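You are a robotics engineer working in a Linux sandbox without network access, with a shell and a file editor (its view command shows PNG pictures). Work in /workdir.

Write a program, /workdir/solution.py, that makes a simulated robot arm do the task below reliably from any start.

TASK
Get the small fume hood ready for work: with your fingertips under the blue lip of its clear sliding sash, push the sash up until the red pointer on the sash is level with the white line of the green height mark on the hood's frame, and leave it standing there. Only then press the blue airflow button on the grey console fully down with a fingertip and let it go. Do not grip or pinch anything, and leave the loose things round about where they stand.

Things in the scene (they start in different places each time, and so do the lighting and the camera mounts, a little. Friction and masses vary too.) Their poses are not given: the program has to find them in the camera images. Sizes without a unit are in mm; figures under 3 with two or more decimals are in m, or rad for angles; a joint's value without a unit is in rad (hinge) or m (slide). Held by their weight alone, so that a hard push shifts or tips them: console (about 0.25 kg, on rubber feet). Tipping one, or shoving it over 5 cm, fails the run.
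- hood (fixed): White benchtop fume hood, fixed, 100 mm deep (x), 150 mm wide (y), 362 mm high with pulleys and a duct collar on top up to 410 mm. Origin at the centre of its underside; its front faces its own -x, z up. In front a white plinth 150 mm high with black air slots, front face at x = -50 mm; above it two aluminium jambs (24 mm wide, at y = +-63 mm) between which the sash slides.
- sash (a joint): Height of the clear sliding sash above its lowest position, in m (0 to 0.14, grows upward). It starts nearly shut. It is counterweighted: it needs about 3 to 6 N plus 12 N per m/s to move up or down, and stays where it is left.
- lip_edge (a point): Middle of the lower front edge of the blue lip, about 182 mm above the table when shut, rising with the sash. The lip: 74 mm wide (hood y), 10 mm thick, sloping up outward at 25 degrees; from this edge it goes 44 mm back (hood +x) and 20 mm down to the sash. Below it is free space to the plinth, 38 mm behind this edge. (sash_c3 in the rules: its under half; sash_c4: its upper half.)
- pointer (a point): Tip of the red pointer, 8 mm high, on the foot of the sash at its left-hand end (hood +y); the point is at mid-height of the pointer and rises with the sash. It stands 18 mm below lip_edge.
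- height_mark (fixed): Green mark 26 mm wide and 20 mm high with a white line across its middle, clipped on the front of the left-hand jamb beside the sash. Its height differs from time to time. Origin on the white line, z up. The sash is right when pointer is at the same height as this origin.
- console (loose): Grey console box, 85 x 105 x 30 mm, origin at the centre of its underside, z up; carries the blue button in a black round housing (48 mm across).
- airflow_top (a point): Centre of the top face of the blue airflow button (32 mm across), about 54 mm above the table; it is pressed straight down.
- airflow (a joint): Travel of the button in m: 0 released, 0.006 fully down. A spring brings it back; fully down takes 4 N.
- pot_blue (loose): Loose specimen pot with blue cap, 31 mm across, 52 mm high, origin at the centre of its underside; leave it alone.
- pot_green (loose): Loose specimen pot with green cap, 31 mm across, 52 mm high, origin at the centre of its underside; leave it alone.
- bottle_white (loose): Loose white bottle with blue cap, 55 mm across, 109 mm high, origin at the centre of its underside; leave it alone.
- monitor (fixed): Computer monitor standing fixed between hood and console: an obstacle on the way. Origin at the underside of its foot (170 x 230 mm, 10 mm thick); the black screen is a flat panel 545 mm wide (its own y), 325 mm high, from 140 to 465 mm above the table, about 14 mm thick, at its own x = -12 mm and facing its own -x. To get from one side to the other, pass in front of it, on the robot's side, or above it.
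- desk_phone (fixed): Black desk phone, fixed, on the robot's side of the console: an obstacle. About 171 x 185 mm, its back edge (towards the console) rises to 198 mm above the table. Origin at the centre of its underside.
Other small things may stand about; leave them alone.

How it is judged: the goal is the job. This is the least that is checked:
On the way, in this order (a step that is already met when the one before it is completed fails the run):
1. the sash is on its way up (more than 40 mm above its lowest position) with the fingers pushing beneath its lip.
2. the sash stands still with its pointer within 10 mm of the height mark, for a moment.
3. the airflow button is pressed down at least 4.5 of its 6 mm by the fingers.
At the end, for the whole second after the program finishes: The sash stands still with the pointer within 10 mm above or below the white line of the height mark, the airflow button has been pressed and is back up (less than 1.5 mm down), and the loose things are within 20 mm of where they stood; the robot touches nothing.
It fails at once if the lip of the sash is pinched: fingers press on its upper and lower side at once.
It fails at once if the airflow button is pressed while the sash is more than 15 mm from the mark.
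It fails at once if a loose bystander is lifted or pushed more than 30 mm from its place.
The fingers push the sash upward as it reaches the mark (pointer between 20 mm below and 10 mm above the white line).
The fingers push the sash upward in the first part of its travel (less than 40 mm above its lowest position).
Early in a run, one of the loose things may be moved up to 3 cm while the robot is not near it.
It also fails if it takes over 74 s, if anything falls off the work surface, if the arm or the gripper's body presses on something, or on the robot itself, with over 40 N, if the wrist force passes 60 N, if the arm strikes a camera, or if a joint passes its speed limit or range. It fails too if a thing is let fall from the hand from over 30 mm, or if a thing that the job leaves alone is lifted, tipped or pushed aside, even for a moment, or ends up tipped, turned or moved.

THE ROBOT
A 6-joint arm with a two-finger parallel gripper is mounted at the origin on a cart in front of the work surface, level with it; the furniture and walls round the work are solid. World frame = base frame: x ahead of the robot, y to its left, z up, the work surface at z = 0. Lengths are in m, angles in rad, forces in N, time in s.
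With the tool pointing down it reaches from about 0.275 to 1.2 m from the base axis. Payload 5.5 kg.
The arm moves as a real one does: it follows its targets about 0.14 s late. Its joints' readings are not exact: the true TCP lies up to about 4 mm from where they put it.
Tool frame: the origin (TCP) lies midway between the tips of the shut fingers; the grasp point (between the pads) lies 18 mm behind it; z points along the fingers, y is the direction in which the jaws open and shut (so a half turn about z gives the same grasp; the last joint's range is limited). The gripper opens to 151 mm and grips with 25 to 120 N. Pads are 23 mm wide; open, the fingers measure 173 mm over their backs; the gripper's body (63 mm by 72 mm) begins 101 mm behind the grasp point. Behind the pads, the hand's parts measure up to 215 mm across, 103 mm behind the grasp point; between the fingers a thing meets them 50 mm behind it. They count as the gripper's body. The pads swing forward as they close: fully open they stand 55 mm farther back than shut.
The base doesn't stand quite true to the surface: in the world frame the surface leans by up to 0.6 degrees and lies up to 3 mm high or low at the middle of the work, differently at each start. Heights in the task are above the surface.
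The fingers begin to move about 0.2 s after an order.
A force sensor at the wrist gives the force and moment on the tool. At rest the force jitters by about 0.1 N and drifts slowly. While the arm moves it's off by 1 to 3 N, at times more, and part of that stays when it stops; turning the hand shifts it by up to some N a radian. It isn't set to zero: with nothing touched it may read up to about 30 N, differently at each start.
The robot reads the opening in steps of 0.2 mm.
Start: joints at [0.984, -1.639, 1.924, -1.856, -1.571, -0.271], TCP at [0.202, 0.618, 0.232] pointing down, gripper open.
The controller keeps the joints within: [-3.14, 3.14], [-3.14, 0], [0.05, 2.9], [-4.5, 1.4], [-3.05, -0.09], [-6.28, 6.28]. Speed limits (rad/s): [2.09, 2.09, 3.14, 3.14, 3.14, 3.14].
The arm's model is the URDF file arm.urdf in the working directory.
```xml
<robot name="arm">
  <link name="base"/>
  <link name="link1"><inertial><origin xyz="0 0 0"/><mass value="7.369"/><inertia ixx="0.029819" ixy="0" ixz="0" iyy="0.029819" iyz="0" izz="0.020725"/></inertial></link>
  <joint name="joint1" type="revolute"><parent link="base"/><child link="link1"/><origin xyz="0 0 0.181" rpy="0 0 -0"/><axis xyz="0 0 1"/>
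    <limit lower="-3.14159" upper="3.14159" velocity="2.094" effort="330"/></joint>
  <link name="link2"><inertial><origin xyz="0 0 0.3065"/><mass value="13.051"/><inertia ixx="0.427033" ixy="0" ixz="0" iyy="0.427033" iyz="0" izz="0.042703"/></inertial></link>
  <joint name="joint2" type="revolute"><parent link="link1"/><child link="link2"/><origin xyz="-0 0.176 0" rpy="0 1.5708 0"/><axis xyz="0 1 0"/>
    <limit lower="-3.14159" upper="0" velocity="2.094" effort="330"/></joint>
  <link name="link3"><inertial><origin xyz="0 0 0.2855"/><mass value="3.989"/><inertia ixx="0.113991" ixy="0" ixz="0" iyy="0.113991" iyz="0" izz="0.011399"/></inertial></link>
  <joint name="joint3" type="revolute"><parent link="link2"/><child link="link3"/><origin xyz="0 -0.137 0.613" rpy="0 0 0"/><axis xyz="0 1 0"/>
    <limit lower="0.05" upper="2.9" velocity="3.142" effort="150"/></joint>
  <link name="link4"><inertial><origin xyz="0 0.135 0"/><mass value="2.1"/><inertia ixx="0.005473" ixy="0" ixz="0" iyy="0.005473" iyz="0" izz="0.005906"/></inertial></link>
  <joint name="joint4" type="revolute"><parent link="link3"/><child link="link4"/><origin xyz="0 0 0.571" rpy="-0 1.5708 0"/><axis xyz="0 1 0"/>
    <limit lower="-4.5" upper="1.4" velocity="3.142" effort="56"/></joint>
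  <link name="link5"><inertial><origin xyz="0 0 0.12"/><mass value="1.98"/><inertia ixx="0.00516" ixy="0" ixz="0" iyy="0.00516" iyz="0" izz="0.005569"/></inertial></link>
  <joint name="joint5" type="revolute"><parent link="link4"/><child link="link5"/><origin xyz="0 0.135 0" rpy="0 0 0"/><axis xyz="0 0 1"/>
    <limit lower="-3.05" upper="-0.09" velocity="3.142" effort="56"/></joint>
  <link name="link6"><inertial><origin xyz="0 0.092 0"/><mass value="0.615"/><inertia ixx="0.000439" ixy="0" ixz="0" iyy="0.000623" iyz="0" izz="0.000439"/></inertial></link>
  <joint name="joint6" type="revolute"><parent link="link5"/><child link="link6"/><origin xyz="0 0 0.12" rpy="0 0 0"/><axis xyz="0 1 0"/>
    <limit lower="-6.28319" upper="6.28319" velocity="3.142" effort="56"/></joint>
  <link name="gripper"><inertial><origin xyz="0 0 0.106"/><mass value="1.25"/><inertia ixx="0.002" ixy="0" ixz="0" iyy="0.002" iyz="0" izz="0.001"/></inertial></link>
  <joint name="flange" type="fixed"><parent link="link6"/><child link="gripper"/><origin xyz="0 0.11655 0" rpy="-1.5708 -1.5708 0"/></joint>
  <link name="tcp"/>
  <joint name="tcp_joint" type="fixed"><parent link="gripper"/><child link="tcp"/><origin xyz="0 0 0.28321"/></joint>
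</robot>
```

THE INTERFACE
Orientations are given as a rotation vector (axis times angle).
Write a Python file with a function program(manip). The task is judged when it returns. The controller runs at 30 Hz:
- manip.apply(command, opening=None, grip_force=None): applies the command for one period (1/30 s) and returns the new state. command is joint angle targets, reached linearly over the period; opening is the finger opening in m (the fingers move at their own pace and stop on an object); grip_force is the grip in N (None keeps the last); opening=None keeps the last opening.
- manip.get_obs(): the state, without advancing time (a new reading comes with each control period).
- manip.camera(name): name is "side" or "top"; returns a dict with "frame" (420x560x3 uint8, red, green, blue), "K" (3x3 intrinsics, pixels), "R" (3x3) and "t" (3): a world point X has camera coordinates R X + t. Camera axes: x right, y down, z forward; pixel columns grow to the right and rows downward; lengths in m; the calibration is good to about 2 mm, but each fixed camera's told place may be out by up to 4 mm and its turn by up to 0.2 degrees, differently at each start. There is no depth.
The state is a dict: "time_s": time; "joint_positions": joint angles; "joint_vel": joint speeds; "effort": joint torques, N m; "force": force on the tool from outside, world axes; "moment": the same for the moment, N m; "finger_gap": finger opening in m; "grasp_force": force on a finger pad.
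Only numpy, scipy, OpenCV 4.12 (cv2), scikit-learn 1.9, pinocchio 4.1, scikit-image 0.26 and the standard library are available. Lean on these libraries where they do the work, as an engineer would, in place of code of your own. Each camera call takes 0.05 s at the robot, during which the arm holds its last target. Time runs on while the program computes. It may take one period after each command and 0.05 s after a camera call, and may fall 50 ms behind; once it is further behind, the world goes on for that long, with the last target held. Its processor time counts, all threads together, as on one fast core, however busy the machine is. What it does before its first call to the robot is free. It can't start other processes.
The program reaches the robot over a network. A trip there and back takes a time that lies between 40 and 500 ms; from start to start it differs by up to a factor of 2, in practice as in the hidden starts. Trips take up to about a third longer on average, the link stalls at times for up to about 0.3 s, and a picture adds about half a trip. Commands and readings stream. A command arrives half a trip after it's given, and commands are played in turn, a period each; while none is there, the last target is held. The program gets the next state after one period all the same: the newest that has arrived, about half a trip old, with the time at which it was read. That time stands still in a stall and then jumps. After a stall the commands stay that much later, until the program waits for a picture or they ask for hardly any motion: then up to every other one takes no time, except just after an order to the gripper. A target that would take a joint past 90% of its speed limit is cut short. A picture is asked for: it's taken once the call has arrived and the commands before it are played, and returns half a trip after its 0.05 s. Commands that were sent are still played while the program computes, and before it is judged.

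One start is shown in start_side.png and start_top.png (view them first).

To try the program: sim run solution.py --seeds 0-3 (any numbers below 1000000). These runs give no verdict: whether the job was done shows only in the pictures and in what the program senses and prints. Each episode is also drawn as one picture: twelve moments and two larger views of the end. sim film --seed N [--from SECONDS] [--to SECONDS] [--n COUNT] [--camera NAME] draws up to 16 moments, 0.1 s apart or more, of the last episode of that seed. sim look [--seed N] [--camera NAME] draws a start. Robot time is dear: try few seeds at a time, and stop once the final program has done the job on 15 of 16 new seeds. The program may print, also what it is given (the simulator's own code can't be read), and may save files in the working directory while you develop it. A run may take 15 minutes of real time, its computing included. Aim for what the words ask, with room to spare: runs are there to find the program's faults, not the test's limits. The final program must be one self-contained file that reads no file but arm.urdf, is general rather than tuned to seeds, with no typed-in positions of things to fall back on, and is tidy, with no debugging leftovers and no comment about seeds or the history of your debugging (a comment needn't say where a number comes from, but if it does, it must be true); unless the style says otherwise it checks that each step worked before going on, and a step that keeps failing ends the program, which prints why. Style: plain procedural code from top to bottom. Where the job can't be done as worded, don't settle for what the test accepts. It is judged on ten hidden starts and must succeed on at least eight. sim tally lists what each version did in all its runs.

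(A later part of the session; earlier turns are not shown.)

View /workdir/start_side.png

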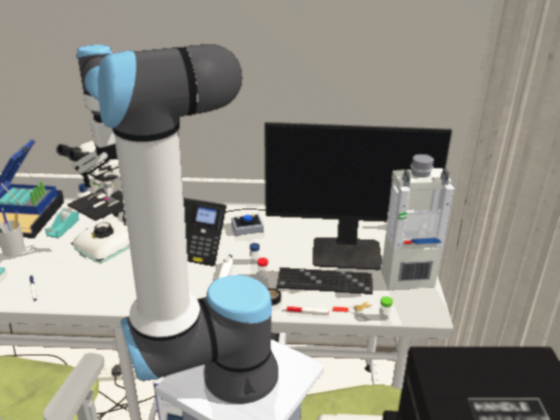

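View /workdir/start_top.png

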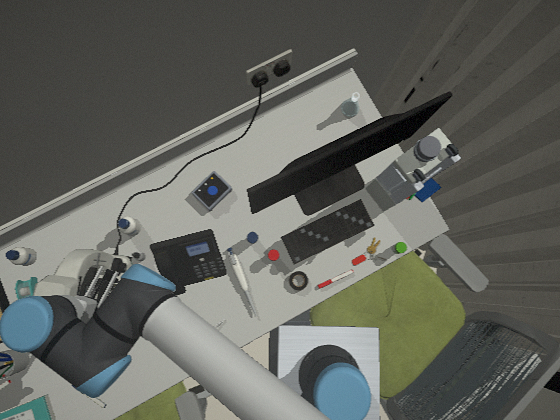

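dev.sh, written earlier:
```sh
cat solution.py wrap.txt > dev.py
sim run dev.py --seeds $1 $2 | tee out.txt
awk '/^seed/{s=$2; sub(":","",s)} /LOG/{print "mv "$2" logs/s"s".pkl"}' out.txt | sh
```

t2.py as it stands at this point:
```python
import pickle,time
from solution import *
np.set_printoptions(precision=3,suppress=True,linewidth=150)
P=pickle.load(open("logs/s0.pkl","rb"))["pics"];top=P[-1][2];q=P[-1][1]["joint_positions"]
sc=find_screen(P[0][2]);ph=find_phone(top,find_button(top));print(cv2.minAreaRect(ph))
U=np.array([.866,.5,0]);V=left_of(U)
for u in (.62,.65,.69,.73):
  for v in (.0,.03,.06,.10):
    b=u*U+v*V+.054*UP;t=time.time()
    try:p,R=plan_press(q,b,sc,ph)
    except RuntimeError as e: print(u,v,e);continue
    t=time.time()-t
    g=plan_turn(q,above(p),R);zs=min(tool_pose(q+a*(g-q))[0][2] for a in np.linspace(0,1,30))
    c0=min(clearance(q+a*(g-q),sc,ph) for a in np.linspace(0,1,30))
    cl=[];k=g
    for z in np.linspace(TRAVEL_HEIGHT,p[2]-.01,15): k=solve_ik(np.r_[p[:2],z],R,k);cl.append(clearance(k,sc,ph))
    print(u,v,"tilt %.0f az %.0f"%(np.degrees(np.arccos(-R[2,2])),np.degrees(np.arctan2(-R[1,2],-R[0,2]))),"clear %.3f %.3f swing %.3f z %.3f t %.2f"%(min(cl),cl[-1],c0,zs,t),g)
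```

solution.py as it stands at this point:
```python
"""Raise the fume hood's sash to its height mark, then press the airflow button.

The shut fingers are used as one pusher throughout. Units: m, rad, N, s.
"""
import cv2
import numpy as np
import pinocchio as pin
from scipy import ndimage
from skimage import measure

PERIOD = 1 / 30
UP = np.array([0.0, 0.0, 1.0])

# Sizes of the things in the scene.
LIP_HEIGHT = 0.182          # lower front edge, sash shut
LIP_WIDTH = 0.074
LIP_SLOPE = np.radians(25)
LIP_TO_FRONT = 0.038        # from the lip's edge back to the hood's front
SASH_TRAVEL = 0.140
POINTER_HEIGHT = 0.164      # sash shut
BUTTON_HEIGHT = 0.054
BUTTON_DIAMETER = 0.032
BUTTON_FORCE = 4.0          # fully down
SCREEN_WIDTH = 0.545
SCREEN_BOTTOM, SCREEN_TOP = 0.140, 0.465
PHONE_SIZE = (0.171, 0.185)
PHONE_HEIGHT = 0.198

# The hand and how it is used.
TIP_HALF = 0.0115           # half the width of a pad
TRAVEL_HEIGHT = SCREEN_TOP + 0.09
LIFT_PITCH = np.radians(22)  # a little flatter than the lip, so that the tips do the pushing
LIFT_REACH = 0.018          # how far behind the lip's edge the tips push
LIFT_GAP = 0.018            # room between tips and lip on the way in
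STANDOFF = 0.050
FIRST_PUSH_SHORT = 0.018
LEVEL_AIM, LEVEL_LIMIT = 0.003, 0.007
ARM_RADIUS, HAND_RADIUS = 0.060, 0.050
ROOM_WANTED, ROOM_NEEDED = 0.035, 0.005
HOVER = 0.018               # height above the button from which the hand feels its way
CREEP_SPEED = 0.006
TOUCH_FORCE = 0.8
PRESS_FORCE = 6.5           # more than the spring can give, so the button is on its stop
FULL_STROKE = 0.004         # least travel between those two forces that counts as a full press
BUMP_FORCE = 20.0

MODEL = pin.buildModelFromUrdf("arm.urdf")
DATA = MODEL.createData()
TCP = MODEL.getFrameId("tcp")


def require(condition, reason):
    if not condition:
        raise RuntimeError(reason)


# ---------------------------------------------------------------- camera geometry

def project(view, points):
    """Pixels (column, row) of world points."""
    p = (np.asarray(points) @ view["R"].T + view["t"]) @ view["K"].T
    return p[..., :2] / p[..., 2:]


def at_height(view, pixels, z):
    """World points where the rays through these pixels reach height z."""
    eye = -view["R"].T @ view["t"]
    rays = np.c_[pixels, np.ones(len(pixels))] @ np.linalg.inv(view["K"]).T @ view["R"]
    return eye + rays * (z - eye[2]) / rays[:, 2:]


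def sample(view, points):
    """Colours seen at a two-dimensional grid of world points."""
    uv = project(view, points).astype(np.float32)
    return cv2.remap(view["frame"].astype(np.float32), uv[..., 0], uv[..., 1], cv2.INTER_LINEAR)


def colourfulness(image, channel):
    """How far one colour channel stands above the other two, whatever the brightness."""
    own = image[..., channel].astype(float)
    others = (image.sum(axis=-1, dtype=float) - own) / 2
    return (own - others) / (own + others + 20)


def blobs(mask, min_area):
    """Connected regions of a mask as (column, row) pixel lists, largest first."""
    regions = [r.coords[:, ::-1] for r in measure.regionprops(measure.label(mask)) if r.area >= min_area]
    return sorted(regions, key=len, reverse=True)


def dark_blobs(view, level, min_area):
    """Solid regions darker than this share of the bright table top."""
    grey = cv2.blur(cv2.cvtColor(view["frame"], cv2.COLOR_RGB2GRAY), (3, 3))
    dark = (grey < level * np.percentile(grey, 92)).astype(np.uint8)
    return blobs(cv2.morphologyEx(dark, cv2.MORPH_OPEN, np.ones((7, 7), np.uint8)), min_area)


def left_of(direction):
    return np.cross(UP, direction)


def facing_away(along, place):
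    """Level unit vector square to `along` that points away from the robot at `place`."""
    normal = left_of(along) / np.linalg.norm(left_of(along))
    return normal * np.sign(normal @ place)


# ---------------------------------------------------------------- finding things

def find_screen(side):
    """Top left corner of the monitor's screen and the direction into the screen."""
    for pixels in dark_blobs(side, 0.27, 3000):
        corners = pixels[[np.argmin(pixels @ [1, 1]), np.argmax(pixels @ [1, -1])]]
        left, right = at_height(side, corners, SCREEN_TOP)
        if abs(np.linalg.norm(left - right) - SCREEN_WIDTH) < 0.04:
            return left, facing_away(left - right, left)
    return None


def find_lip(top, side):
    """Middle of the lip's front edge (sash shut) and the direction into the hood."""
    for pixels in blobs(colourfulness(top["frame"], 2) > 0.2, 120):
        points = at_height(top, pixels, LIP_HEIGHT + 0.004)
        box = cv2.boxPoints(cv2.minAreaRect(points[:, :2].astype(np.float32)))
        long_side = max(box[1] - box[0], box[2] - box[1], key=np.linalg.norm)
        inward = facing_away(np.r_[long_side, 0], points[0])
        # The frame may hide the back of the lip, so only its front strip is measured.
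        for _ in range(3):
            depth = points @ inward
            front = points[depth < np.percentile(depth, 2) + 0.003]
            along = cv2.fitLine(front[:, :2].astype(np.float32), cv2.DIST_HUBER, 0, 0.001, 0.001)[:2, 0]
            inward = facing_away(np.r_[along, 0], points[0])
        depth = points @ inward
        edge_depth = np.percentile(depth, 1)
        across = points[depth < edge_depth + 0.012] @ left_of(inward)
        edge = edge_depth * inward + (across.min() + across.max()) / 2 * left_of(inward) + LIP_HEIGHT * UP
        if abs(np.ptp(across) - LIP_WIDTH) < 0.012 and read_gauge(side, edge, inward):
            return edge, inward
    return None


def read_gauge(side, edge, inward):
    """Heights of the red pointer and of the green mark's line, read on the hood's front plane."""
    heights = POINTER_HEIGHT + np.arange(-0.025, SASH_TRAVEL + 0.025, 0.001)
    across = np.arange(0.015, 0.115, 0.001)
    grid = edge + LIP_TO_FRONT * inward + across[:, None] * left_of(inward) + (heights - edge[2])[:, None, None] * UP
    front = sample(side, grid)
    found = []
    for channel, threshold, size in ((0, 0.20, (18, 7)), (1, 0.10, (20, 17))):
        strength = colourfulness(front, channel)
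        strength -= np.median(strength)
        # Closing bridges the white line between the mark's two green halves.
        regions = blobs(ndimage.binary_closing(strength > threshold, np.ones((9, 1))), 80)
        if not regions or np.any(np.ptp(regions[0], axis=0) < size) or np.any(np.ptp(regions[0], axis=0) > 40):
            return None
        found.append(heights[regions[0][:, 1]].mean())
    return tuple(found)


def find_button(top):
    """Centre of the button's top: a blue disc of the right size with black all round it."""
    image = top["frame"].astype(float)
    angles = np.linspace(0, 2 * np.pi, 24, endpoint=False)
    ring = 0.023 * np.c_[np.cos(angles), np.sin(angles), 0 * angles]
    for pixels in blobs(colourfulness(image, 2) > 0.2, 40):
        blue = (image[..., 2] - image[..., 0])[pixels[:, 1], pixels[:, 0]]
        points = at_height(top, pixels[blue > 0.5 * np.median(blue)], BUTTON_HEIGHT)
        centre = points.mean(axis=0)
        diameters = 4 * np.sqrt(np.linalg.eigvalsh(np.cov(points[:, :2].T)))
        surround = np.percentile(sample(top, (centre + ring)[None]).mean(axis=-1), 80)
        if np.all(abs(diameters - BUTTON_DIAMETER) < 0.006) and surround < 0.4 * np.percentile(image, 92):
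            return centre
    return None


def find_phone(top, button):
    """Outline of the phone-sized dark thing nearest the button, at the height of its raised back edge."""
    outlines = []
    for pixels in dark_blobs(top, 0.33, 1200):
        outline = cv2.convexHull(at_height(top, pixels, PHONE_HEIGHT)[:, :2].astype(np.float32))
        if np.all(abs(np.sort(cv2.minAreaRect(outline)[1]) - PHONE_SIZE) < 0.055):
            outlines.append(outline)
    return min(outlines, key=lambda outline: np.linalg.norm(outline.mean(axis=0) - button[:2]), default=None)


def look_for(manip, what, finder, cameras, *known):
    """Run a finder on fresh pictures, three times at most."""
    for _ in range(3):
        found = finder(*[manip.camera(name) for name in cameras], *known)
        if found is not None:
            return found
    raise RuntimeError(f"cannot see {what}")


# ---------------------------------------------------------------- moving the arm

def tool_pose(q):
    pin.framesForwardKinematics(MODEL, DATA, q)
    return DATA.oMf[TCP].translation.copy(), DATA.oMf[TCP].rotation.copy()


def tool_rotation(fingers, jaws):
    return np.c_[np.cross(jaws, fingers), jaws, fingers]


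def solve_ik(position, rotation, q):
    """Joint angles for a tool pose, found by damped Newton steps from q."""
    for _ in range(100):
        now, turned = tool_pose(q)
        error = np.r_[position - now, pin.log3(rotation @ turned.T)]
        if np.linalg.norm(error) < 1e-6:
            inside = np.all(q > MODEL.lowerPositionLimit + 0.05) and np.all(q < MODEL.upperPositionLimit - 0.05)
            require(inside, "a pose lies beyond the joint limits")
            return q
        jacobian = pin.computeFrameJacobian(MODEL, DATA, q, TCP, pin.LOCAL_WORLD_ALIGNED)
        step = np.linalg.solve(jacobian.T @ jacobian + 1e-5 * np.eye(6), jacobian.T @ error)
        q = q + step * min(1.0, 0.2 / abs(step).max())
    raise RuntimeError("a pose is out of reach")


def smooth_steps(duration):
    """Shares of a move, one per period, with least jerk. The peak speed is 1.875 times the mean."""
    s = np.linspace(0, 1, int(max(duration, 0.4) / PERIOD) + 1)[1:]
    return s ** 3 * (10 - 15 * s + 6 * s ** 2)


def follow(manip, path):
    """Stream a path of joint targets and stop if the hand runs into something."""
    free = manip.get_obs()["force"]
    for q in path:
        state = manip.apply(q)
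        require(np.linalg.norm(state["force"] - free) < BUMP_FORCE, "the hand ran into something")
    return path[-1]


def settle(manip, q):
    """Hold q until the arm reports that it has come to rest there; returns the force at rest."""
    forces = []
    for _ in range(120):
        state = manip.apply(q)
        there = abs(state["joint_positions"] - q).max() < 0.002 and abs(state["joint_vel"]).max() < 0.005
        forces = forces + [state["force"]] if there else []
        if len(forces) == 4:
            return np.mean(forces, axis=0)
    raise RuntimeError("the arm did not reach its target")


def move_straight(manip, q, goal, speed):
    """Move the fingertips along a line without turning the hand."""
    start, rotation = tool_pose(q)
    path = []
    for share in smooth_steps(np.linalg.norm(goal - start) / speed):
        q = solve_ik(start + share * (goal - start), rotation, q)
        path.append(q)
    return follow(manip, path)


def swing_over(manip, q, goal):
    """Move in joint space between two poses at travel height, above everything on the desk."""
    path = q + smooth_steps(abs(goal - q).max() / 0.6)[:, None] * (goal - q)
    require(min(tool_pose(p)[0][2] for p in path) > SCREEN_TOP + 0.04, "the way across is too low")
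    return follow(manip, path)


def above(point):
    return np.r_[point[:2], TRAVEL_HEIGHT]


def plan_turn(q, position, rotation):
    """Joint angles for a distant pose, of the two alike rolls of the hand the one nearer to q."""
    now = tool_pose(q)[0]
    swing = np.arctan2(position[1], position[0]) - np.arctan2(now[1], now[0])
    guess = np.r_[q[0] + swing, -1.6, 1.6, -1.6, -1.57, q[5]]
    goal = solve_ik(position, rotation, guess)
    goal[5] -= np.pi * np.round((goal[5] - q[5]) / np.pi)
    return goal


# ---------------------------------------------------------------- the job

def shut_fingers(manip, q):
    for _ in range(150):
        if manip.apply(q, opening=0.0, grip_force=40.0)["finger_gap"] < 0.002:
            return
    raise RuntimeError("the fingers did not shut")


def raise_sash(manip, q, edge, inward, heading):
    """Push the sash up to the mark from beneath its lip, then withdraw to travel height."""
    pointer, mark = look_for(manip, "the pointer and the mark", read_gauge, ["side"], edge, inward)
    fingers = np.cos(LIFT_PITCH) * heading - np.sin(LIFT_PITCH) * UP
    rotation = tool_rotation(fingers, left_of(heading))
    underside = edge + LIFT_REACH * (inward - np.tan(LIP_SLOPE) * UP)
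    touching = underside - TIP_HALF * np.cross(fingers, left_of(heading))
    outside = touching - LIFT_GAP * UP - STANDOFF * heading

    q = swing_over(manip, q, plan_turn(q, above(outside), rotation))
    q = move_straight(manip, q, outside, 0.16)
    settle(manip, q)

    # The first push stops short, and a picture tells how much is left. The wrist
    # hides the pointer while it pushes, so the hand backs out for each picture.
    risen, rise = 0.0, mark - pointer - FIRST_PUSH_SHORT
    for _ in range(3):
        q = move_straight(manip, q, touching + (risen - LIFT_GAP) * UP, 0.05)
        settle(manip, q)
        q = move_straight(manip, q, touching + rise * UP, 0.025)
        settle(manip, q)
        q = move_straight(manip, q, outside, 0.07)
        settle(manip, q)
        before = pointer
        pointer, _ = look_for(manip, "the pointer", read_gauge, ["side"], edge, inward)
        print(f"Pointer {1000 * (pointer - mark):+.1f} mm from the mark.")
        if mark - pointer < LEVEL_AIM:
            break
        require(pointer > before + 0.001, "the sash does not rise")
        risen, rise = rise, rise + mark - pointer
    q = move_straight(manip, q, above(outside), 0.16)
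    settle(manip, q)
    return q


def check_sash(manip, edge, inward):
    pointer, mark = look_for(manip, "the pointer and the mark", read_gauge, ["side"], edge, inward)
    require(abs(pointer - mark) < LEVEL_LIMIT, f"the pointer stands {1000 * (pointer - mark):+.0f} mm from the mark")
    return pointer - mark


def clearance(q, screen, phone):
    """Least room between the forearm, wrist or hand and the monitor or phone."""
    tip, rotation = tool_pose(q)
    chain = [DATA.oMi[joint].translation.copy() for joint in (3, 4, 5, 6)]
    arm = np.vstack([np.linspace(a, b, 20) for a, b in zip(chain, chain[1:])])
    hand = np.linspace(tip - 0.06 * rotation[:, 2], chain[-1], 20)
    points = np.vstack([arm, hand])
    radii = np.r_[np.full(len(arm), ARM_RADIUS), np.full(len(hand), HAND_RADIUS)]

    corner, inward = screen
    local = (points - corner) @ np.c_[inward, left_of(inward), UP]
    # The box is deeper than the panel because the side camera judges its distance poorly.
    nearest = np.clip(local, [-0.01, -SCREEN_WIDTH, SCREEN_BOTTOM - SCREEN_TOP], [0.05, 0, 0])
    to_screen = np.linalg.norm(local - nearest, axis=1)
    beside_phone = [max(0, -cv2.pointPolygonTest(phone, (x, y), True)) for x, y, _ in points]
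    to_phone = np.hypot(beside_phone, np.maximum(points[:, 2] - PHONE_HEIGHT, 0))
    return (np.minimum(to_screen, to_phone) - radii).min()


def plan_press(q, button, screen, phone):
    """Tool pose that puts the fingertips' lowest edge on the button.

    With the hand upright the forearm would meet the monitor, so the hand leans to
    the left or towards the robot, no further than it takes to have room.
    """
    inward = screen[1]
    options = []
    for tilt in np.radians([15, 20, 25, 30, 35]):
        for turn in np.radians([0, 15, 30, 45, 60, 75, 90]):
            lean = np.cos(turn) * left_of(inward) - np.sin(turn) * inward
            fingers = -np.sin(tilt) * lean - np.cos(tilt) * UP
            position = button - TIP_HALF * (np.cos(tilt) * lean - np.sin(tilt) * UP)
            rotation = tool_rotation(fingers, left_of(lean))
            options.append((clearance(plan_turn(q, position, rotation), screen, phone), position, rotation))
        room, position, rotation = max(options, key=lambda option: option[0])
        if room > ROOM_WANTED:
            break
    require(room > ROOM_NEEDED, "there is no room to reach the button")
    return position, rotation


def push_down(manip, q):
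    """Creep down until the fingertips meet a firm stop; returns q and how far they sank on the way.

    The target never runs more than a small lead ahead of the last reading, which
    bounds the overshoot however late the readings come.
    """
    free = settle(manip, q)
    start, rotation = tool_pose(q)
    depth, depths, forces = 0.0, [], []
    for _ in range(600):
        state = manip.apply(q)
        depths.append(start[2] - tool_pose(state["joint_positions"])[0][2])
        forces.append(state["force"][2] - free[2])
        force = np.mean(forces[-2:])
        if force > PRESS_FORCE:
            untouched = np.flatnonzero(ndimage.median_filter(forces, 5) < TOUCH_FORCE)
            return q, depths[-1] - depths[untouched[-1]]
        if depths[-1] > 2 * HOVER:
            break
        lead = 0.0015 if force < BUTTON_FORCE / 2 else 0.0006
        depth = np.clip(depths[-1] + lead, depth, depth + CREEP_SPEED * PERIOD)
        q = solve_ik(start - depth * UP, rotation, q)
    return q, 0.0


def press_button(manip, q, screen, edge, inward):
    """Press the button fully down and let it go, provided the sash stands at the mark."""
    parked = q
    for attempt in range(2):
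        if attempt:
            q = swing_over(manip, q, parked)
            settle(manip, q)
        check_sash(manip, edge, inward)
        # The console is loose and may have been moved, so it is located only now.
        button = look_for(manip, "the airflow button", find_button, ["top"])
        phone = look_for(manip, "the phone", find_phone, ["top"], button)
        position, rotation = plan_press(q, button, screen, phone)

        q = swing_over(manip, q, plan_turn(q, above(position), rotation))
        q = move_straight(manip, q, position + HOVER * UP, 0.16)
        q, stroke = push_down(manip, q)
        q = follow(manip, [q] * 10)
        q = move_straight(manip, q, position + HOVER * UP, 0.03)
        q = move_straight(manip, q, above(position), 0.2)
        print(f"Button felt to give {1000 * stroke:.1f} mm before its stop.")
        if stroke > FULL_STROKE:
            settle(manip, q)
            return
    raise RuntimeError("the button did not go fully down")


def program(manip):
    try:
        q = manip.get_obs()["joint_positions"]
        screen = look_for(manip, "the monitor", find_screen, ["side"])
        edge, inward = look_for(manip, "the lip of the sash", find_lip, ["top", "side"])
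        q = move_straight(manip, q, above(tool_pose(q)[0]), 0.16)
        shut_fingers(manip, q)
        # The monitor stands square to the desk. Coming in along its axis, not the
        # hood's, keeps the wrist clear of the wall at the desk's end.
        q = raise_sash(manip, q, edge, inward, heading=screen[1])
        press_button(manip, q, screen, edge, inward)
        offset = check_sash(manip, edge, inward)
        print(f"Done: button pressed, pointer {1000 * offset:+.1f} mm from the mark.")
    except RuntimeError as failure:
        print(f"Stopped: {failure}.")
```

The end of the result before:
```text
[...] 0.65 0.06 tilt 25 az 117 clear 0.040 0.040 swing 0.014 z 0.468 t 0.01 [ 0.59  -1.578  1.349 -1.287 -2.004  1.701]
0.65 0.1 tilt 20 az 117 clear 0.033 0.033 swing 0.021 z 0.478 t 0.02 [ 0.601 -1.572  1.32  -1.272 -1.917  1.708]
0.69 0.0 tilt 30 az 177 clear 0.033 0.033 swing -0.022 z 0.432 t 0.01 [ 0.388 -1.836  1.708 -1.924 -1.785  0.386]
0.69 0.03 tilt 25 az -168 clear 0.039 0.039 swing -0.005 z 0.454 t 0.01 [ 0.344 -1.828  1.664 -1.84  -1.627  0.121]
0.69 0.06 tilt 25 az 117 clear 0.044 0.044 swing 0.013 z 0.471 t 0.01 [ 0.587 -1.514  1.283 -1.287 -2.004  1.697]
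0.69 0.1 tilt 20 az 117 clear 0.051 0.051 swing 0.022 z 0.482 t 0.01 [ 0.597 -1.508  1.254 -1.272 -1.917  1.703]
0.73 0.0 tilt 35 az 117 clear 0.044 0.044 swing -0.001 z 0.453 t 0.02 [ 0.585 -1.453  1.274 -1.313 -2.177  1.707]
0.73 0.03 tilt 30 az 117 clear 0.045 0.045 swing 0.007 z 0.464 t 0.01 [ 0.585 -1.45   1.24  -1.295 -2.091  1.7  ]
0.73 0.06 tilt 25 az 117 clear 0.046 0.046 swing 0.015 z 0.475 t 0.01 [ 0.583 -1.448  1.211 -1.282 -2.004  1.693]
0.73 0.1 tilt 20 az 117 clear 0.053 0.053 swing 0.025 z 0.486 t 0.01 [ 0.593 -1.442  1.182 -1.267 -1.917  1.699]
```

```bash
cd /workdir; cat > ed.py <<'E'
s=open("solution.py").read()
a=s.index("def swing_over");b=s.index("def plan_turn")
s=s[:a]+'''def above(point):
    return np.r_[point[:2], TRAVEL_HEIGHT]


def swing_over(manip, q, goal):
    """Swing the joints to a distant pose with the fingertips held at travel height, above the monitor."""
    path = []
    for share in smooth_steps(abs(goal - q).max() / 0.6):
        blend = q + share * (goal - q)
        position, rotation = tool_pose(blend)
        path.append(solve_ik(above(position), rotation, blend))
    return follow(manip, path)


'''+s[b:]
open("solution.py","w").write(s)
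t=open("t2.py").read()
t=t.replace("    c0=min(clearance(q+a*(g-q),sc,ph) for a in np.linspace(0,1,30))","""    solution.follow=lambda m,p:p;W=np.array(swing_over(None,q,g));c0=min(clearance(k,sc,ph) for k in W);zs=abs(np.diff(W,axis=0)).max()*30""").replace("import pickle","import solution,pickle")
open("t2.py","w").write(t)
E
python ed.py; python t2.py | cut -c1-75; sh dev.sh 2-3 --film
```

```text
((0.33969646692276, 0.42160266637802124), (0.1532450020313263, 0.1755756884
0.62 0.0 tilt 30 az 117 clear 0.020 0.024 swing 0.095 z 1.133 t 0.03 [ 0.54
0.62 0.03 tilt 15 az -168 clear 0.022 0.022 swing 0.096 z 1.131 t 0.02 [ 0.
0.62 0.06 tilt 20 az 117 clear 0.014 0.014 swing 0.098 z 1.130 t 0.02 [ 0.5
0.62 0.1 tilt 15 az 117 clear 0.008 0.008 swing 0.096 z 1.125 t 0.02 [ 0.55
0.65 0.0 tilt 35 az 117 clear 0.044 0.046 swing 0.095 z 1.135 t 0.02 [ 0.59
0.65 0.03 tilt 30 az 117 clear 0.044 0.044 swing 0.096 z 1.125 t 0.02 [ 0.5
0.65 0.06 tilt 25 az 117 clear 0.040 0.040 swing 0.097 z 1.134 t 0.01 [ 0.5
0.65 0.1 tilt 20 az 117 clear 0.033 0.033 swing 0.096 z 1.130 t 0.02 [ 0.60
0.69 0.0 tilt 30 az 177 clear 0.033 0.033 swing 0.098 z 1.134 t 0.02 [ 0.38
0.69 0.03 tilt 25 az -168 clear 0.039 0.039 swing 0.095 z 1.132 t 0.01 [ 0.
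0.69 0.06 tilt 25 az 117 clear 0.044 0.044 swing 0.096 z 1.132 t 0.01 [ 0.5
0.69 0.1 tilt 20 az 117 clear 0.051 0.051 swing 0.095 z 1.128 t 0.01 [ 0.59
0.73 0.0 tilt 35 az 117 clear 0.044 0.044 swing 0.096 z 1.131 t 0.02 [ 0.58
0.73 0.03 tilt 30 az 117 clear 0.045 0.045 swing 0.096 z 1.131 t 0.02 [ 0.5
0.73 0.06 tilt 25 az 117 clear 0.046 0.046 swing 0.095 z 1.131 t 0.01 [ 0.5
0.73 0.1 tilt 20 az 117 clear 0.053 0.053 swing 0.094 z 1.126 t 0.01 [ 0.59
seed 2: ran (45.98 s)
  peaks (forces smoothed over 0.04 s; joint_speed as a share of its limit): {'wrist_N': 8.54, 'joint_speed': 0.54}
  printed:
    Pointer -15.9 mm from the mark.
    Pointer +0.1 mm from the mark.
    Button felt to give 6.5 mm before its stop.
    Done: button pressed, pointer +0.0 mm from the mark.
    LOG logs/1799225059522.pkl
seed 3: ran (45.98 s)
  peaks (forces smoothed over 0.04 s; joint_speed as a share of its limit): {'wrist_N': 10.06, 'joint_speed': 0.54}
  printed:
    Pointer -26.0 mm from the mark.
    Pointer -0.0 mm from the mark.
    Button felt to give 6.6 mm before its stop.
    Done: button pressed, pointer +0.1 mm from the mark.
    LOG logs/1799225058509.pkl
seed 2 drawn, picture: /workdir/pics/film_10_2.png
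seed 3 drawn, picture: /workdir/pics/film_10_3.png
2 run
```

View /workdir/pics/film_10_3.png

```bash
cd /workdir; cat > v2.py <<'E'
import pickle,cv2,sys,numpy as np
from solution import *
np.set_printoptions(precision=2,suppress=True,linewidth=150)
L=pickle.load(open("logs/s3.pkl","rb"))
S=[(tool_pose(q)[0][2],tool_pose(s["joint_positions"])[0][2],s) for q,s in L["states"]]
for a,b,s in [x for x in S if x[1]<.078][::3]: print(round(s["time_s"],2),round(a*1000,2),round(b*1000,2),s["force"])
R=[]
for s in (2,3):
    P=pickle.load(open(f"logs/s{s}.pkl","rb"))["pics"]
    R.append(np.hstack([cv2.resize(v["frame"][160:280,360:460],None,fx=4,fy=4,interpolation=cv2.INTER_CUBIC) for n,o,v in P[4:7]]))
cv2.imwrite("a.png",np.vstack(R)[:,:,::-1])
E
python v2.py; sim film --seed 3 --from 36 --to 43 --n 4 --camera side;sim film --seed 3 --from 36 --to 43 --n 4 --camera top
```

View /workdir/a.png

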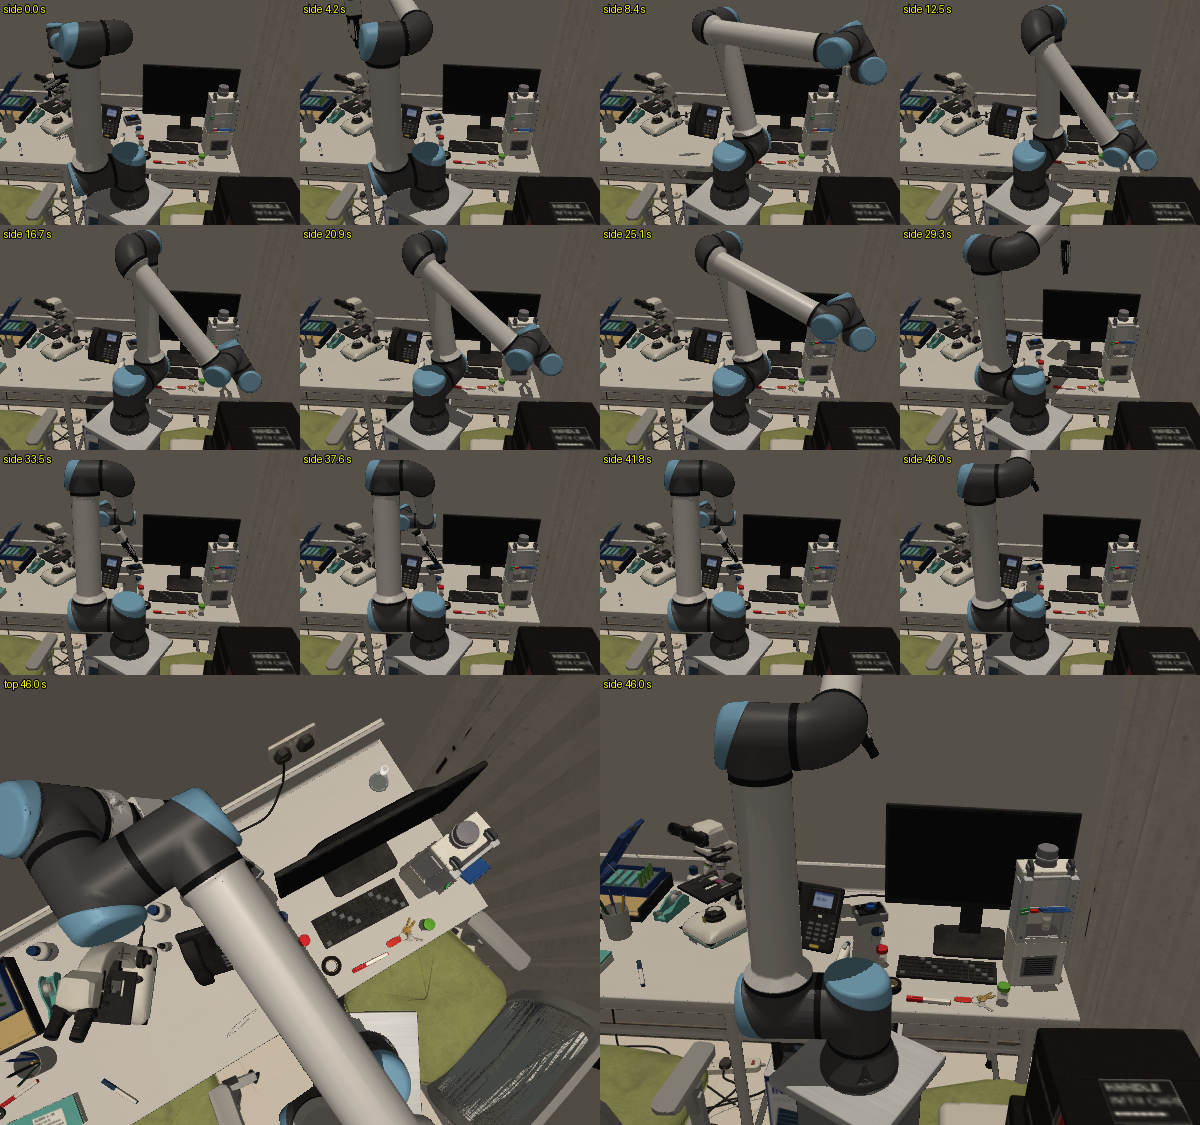

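```text
33.51 77.75 77.99 [ 3.29 -0.63  0.49]
33.61 77.75 77.77 [ 3.74 -0.55  0.27]
33.71 77.75 77.75 [ 3.72 -0.27  0.27]
33.81 77.15 77.75 [ 3.91 -0.62  0.2 ]
33.91 76.55 77.64 [ 3.72 -0.46  0.1 ]
34.01 75.95 77.18 [ 3.76 -0.69  0.26]
34.1 75.35 76.65 [ 3.8  -0.54  0.29]
34.19 74.75 76.1 [ 3.97 -0.59  0.38]
34.31 74.2 75.4 [ 3.99 -0.49  0.14]
34.4 73.6 74.87 [ 3.62 -0.55  0.16]
34.51 73.0 74.25 [ 3.73 -0.2   0.39]
34.6 72.4 73.7 [ 3.96 -0.38  0.33]
34.71 71.8 73.05 [ 3.92 -0.43  0.22]
34.81 71.2 72.45 [ 3.91 -0.3   0.42]
34.91 70.6 71.86 [ 3.87 -0.37  0.47]
35.01 70.0 71.26 [ 3.83 -0.33  0.11]
35.11 69.4 70.66 [ 3.97 -0.47  0.37]
35.21 68.8 70.05 [ 3.76 -0.8   0.11]
35.31 68.2 69.46 [ 3.47 -0.6   0.52]
35.41 67.61 68.86 [ 3.77 -0.27  0.48]
35.5 67.01 68.31 [ 3.47 -0.64  0.45]
35.6 66.41 67.71 [ 3.54 -0.65  0.44]
35.71 65.81 67.06 [ 3.91 -0.71  0.54]
35.81 65.21 66.46 [ 4.09 -0.54  0.47]
35.9 64.61 65.91 [ 3.89 -0.4   0.35]
36.01 64.01 65.27 [ 3.97 -0.43  0.51]
36.09 63.41 64.77 [ 3.94 -0.19  0.76]
36.21 62.87 64.07 [ 3.69 -0.54  0.56]
36.31 62.27 63.49 [ 3.7  -0.26  0.29]
36.39 61.67 63.01 [ 3.54 -0.6   0.19]
36.51 61.11 62.32 [ 3.56 -0.45  0.34]
36.61 60.51 61.73 [ 3.6  -0.29  0.61]
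36.71 59.95 61.16 [ 3.89 -0.42  0.46]
36.81 59.35 60.57 [ 3.61 -0.5   0.43]
36.9 58.75 60.04 [ 3.5  -0.72  0.38]
36.95 58.25 59.75 [ 3.86 -0.5   0.27]
36.95 58.25 59.75 [ 3.86 -0.5   0.27]
37.21 57.85 58.6 [ 3.88 -0.4   0.34]
37.31 57.25 58.42 [ 4.04 -0.31  0.65]
37.41 56.74 58.11 [ 4.03 -0.35  0.66]
37.5 56.33 57.64 [ 4.16 -0.43  0.58]
37.6 55.75 57.08 [ 3.92 -0.61  0.54]
37.71 55.25 56.6 [ 3.64 -0.56  1.38]
37.81 54.82 56.16 [ 3.44 -0.53  1.8 ]
37.91 54.36 55.65 [ 3.44 -0.51  1.8 ]
38.01 53.84 55.2 [ 3.25 -0.67  2.03]
38.11 53.39 54.74 [ 3.13 -0.69  2.13]
38.21 52.93 54.28 [ 3.35 -0.7   2.4 ]
38.31 52.93 53.82 [ 2.96 -0.56  2.7 ]
38.41 52.92 53.38 [ 2.83 -0.44  2.83]
38.51 52.6 53.16 [ 3.12 -1.04  2.88]
38.6 52.49 53.02 [ 2.94 -0.83  3.  ]
38.71 52.27 52.82 [ 3.04 -0.99  2.97]
38.81 52.12 52.66 [ 3.03 -0.98  3.21]
38.91 51.94 52.48 [ 2.64 -0.8   3.33]
39.01 51.77 52.32 [ 2.73 -0.93  3.29]
39.1 51.61 52.16 [ 2.84 -1.02  3.71]
39.21 51.44 51.98 [ 2.96 -0.72  3.73]
39.31 51.28 51.83 [ 2.82 -0.91  3.67]
39.39 51.11 51.69 [ 2.76 -0.75  3.65]
39.51 50.96 51.5 [ 2.86 -0.7   3.96]
39.61 50.8 51.35 [ 2.66 -0.67  4.01]
39.71 50.65 51.2 [ 2.48 -0.83  4.08]
39.81 50.5 51.04 [ 2.37 -0.8   4.21]
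39.91 50.34 50.89 [ 2.47 -0.63  4.08]
40.0 50.19 50.76 [ 2.37 -0.64  4.16]
40.11 50.05 50.6 [ 2.73 -0.8   4.39]
40.21 49.93 50.45 [ 2.3  -0.86  4.44]
40.31 49.76 50.31 [ 2.38 -1.01  4.44]
40.41 49.65 50.22 [ 1.76 -0.73  5.94]
40.51 49.57 50.15 [ 1.21 -1.17  7.19]
40.61 49.57 50.1 [ 0.5  -1.15  8.06]
40.71 49.57 50.08 [ 0.3  -1.02  8.48]
40.81 49.57 50.07 [ 0.24 -1.06  8.69]
40.91 49.66 50.07 [ 0.44 -1.04  8.83]
41.0 50.77 50.07 [ 0.42 -1.11  8.79]
41.1 53.65 50.22 [ 1.5  -1.13  5.92]
41.21 58.17 51.35 [ 2.89 -0.7   3.56]
41.31 63.66 53.76 [ 3.51 -0.72  2.51]
41.39 69.15 56.92 [ 3.74 -0.98 -0.07]
41.51 73.67 62.76 [ 3.23 -0.67  0.13]
41.61 76.54 68.13 [ 4.35 -0.48  0.79]
41.71 77.66 72.73 [ 2.85 -1.07  0.02]
41.81 77.76 75.85 [ 3.83 -0.88  0.43]
41.9 78.53 77.26 [ 3.68 -0.86  0.7 ]
42.01 81.67 77.86 [ 3.6 -0.4  0.3]
picture: /workdir/pics/part_1_3.png
picture: /workdir/pics/part_2_3.png
```

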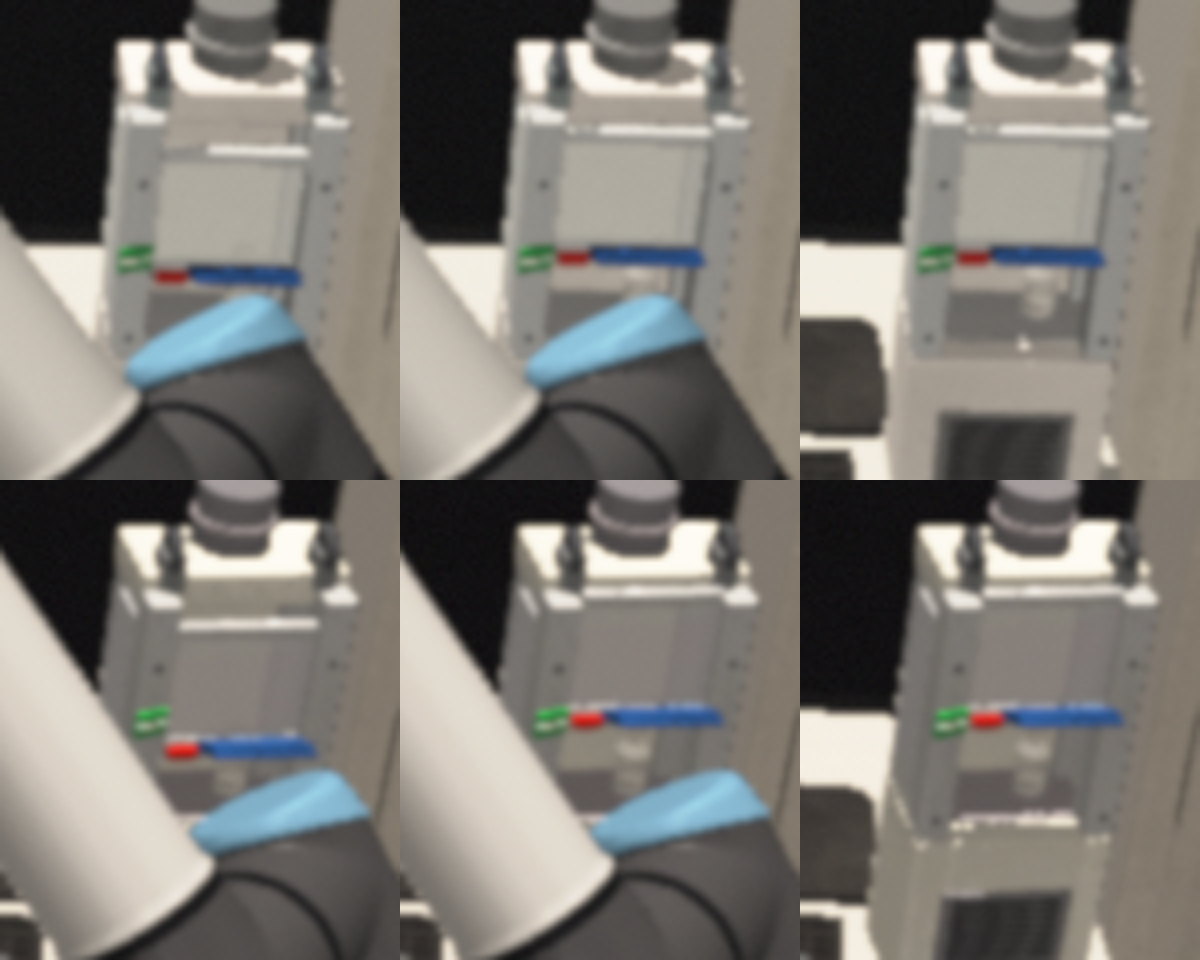

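View /workdir/pics/part_1_3.png

View /workdir/pics/part_2_3.png

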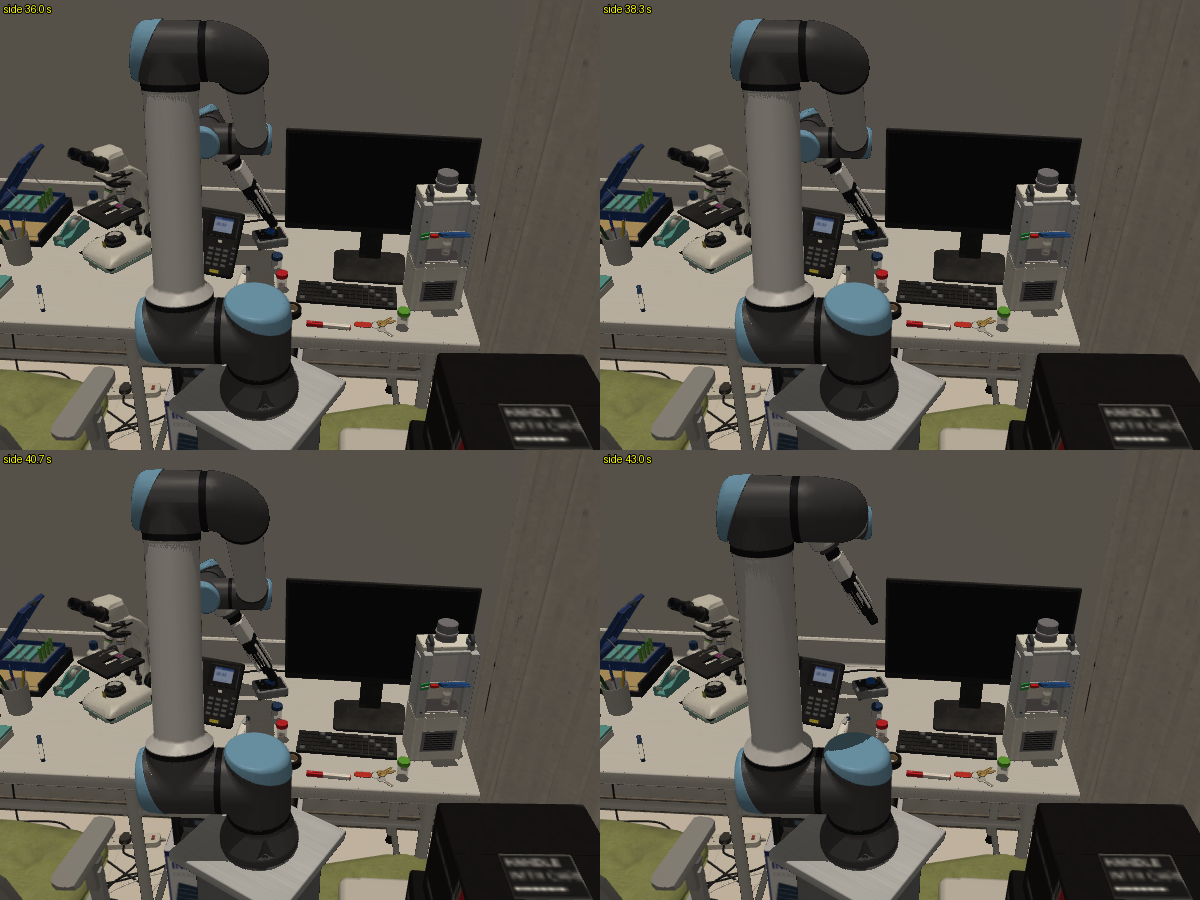

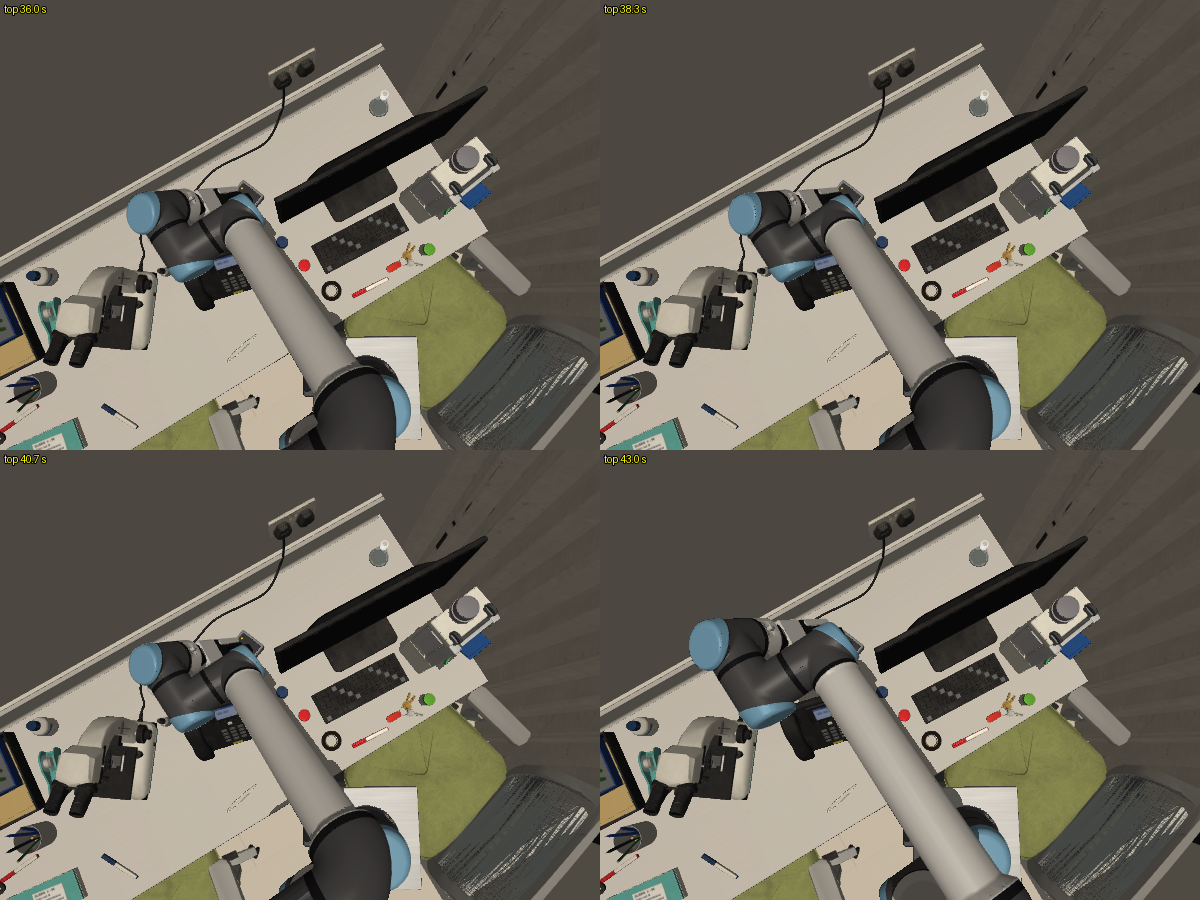

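```bash
cd /workdir; cat > ed.py <<'E'
s=open("solution.py").read()
a=s.index("    outside = touching - LIFT_GAP");b=s.index("def check_sash")
s=s[:a]+'''    beneath = touching - LIFT_GAP * UP
    outside = beneath - STANDOFF * heading
    q = swing_over(manip, q, plan_turn(q, above(outside), rotation))

    # The first push stops short, and a picture tells how much is left. The wrist
    # hides the pointer while it pushes, so the hand withdraws for each picture.
    risen, rise = 0.0, mark - pointer - FIRST_PUSH_SHORT
    for _ in range(3):
        q = move_straight(manip, q, outside + risen * UP, 0.18)
        settle(manip, q)
        q = move_straight(manip, q, beneath + risen * UP, 0.05)
        settle(manip, q)
        q = move_straight(manip, q, touching + rise * UP, 0.025)
        settle(manip, q)
        q = move_straight(manip, q, outside + rise * UP, 0.06)
        q = move_straight(manip, q, above(outside), 0.18)
        settle(manip, q)
        before = pointer
        pointer, mark = look_for(manip, "the pointer and the mark", read_gauge, ["side"], edge, inward)
        print(f"Pointer {1000 * (pointer - mark):+.1f} mm from the mark.")
        if mark - pointer < LEVEL_AIM:
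            break
        require(pointer > before + 0.001, "the sash does not rise")
        risen, rise = rise, rise + mark - pointer
    return q


'''+s[b:]
s=s.replace("FULL_STROKE = 0.004 ","FULL_STROKE = 0.005 ")
s=s.replace('''def check_sash(manip, edge, inward):
''','''def check_sash(manip, edge, inward):
    """Stop unless the pointer is seen level with the mark; returns its height above the mark."""
''')
open("solution.py","w").write(s)
E
python ed.py; python - <<'E'
import pickle,numpy as np
for s in range(4):
    F=np.array([x["force"] for q,x in pickle.load(open(f"logs/s{s}.pkl","rb"))["states"]]);print(np.ptp(F,axis=0),np.linalg.norm(F-F[0],axis=1).max())
E
sim run solution.py --seeds 100-103 --film
```

```text
[ 6.1992741   7.82078478 10.97705765] 9.191932182128337
[5.35625782 5.49937107 9.57010606] 7.324346395823532
[ 7.12016155  7.49788811 13.56650393] 8.64859142006012
[10.06019422  6.9998368  14.41150466] 10.636601897953298
seed 100: ran (2.29 s)
  peaks (forces smoothed over 0.04 s; joint_speed as a share of its limit): {'wrist_N': 0.03, 'joint_speed': 0.0}
  printed:
    Stopped: cannot see the lip of the sash.
seed 101: ran (47.64 s)
  peaks (forces smoothed over 0.04 s; joint_speed as a share of its limit): {'wrist_N': 9.56, 'joint_speed': 0.54}
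  printed:
    Pointer -32.1 mm from the mark.
    Pointer +0.7 mm from the mark.
    Button felt to give 6.4 mm before its stop.
    Done: button pressed, pointer +0.6 mm from the mark.
seed 102: ran (47.53 s)
  peaks (forces smoothed over 0.04 s; joint_speed as a share of its limit): {'wrist_N': 9.48, 'joint_speed': 0.54}
  printed:
    Pointer -24.1 mm from the mark.
    Pointer +0.1 mm from the mark.
    Button felt to give 6.6 mm before its stop.
    Done: button pressed, pointer +0.2 mm from the mark.
seed 103: ran (47.12 s)
  peaks (forces smoothed over 0.04 s; joint_speed as a share of its limit): {'wrist_N': 10.87, 'joint_speed': 0.54}
  printed:
    Pointer -11.4 mm from the mark.
    Pointer -0.4 mm from the mark.
    Button felt to give 6.5 mm before its stop.
    Done: button pressed, pointer -0.7 mm from the mark.
seed 101 drawn, picture: /workdir/pics/film_14_101.png
seed 102 drawn, picture: /workdir/pics/film_14_102.png
seed 103 drawn, picture: /workdir/pics/film_14_103.png
4 run
```

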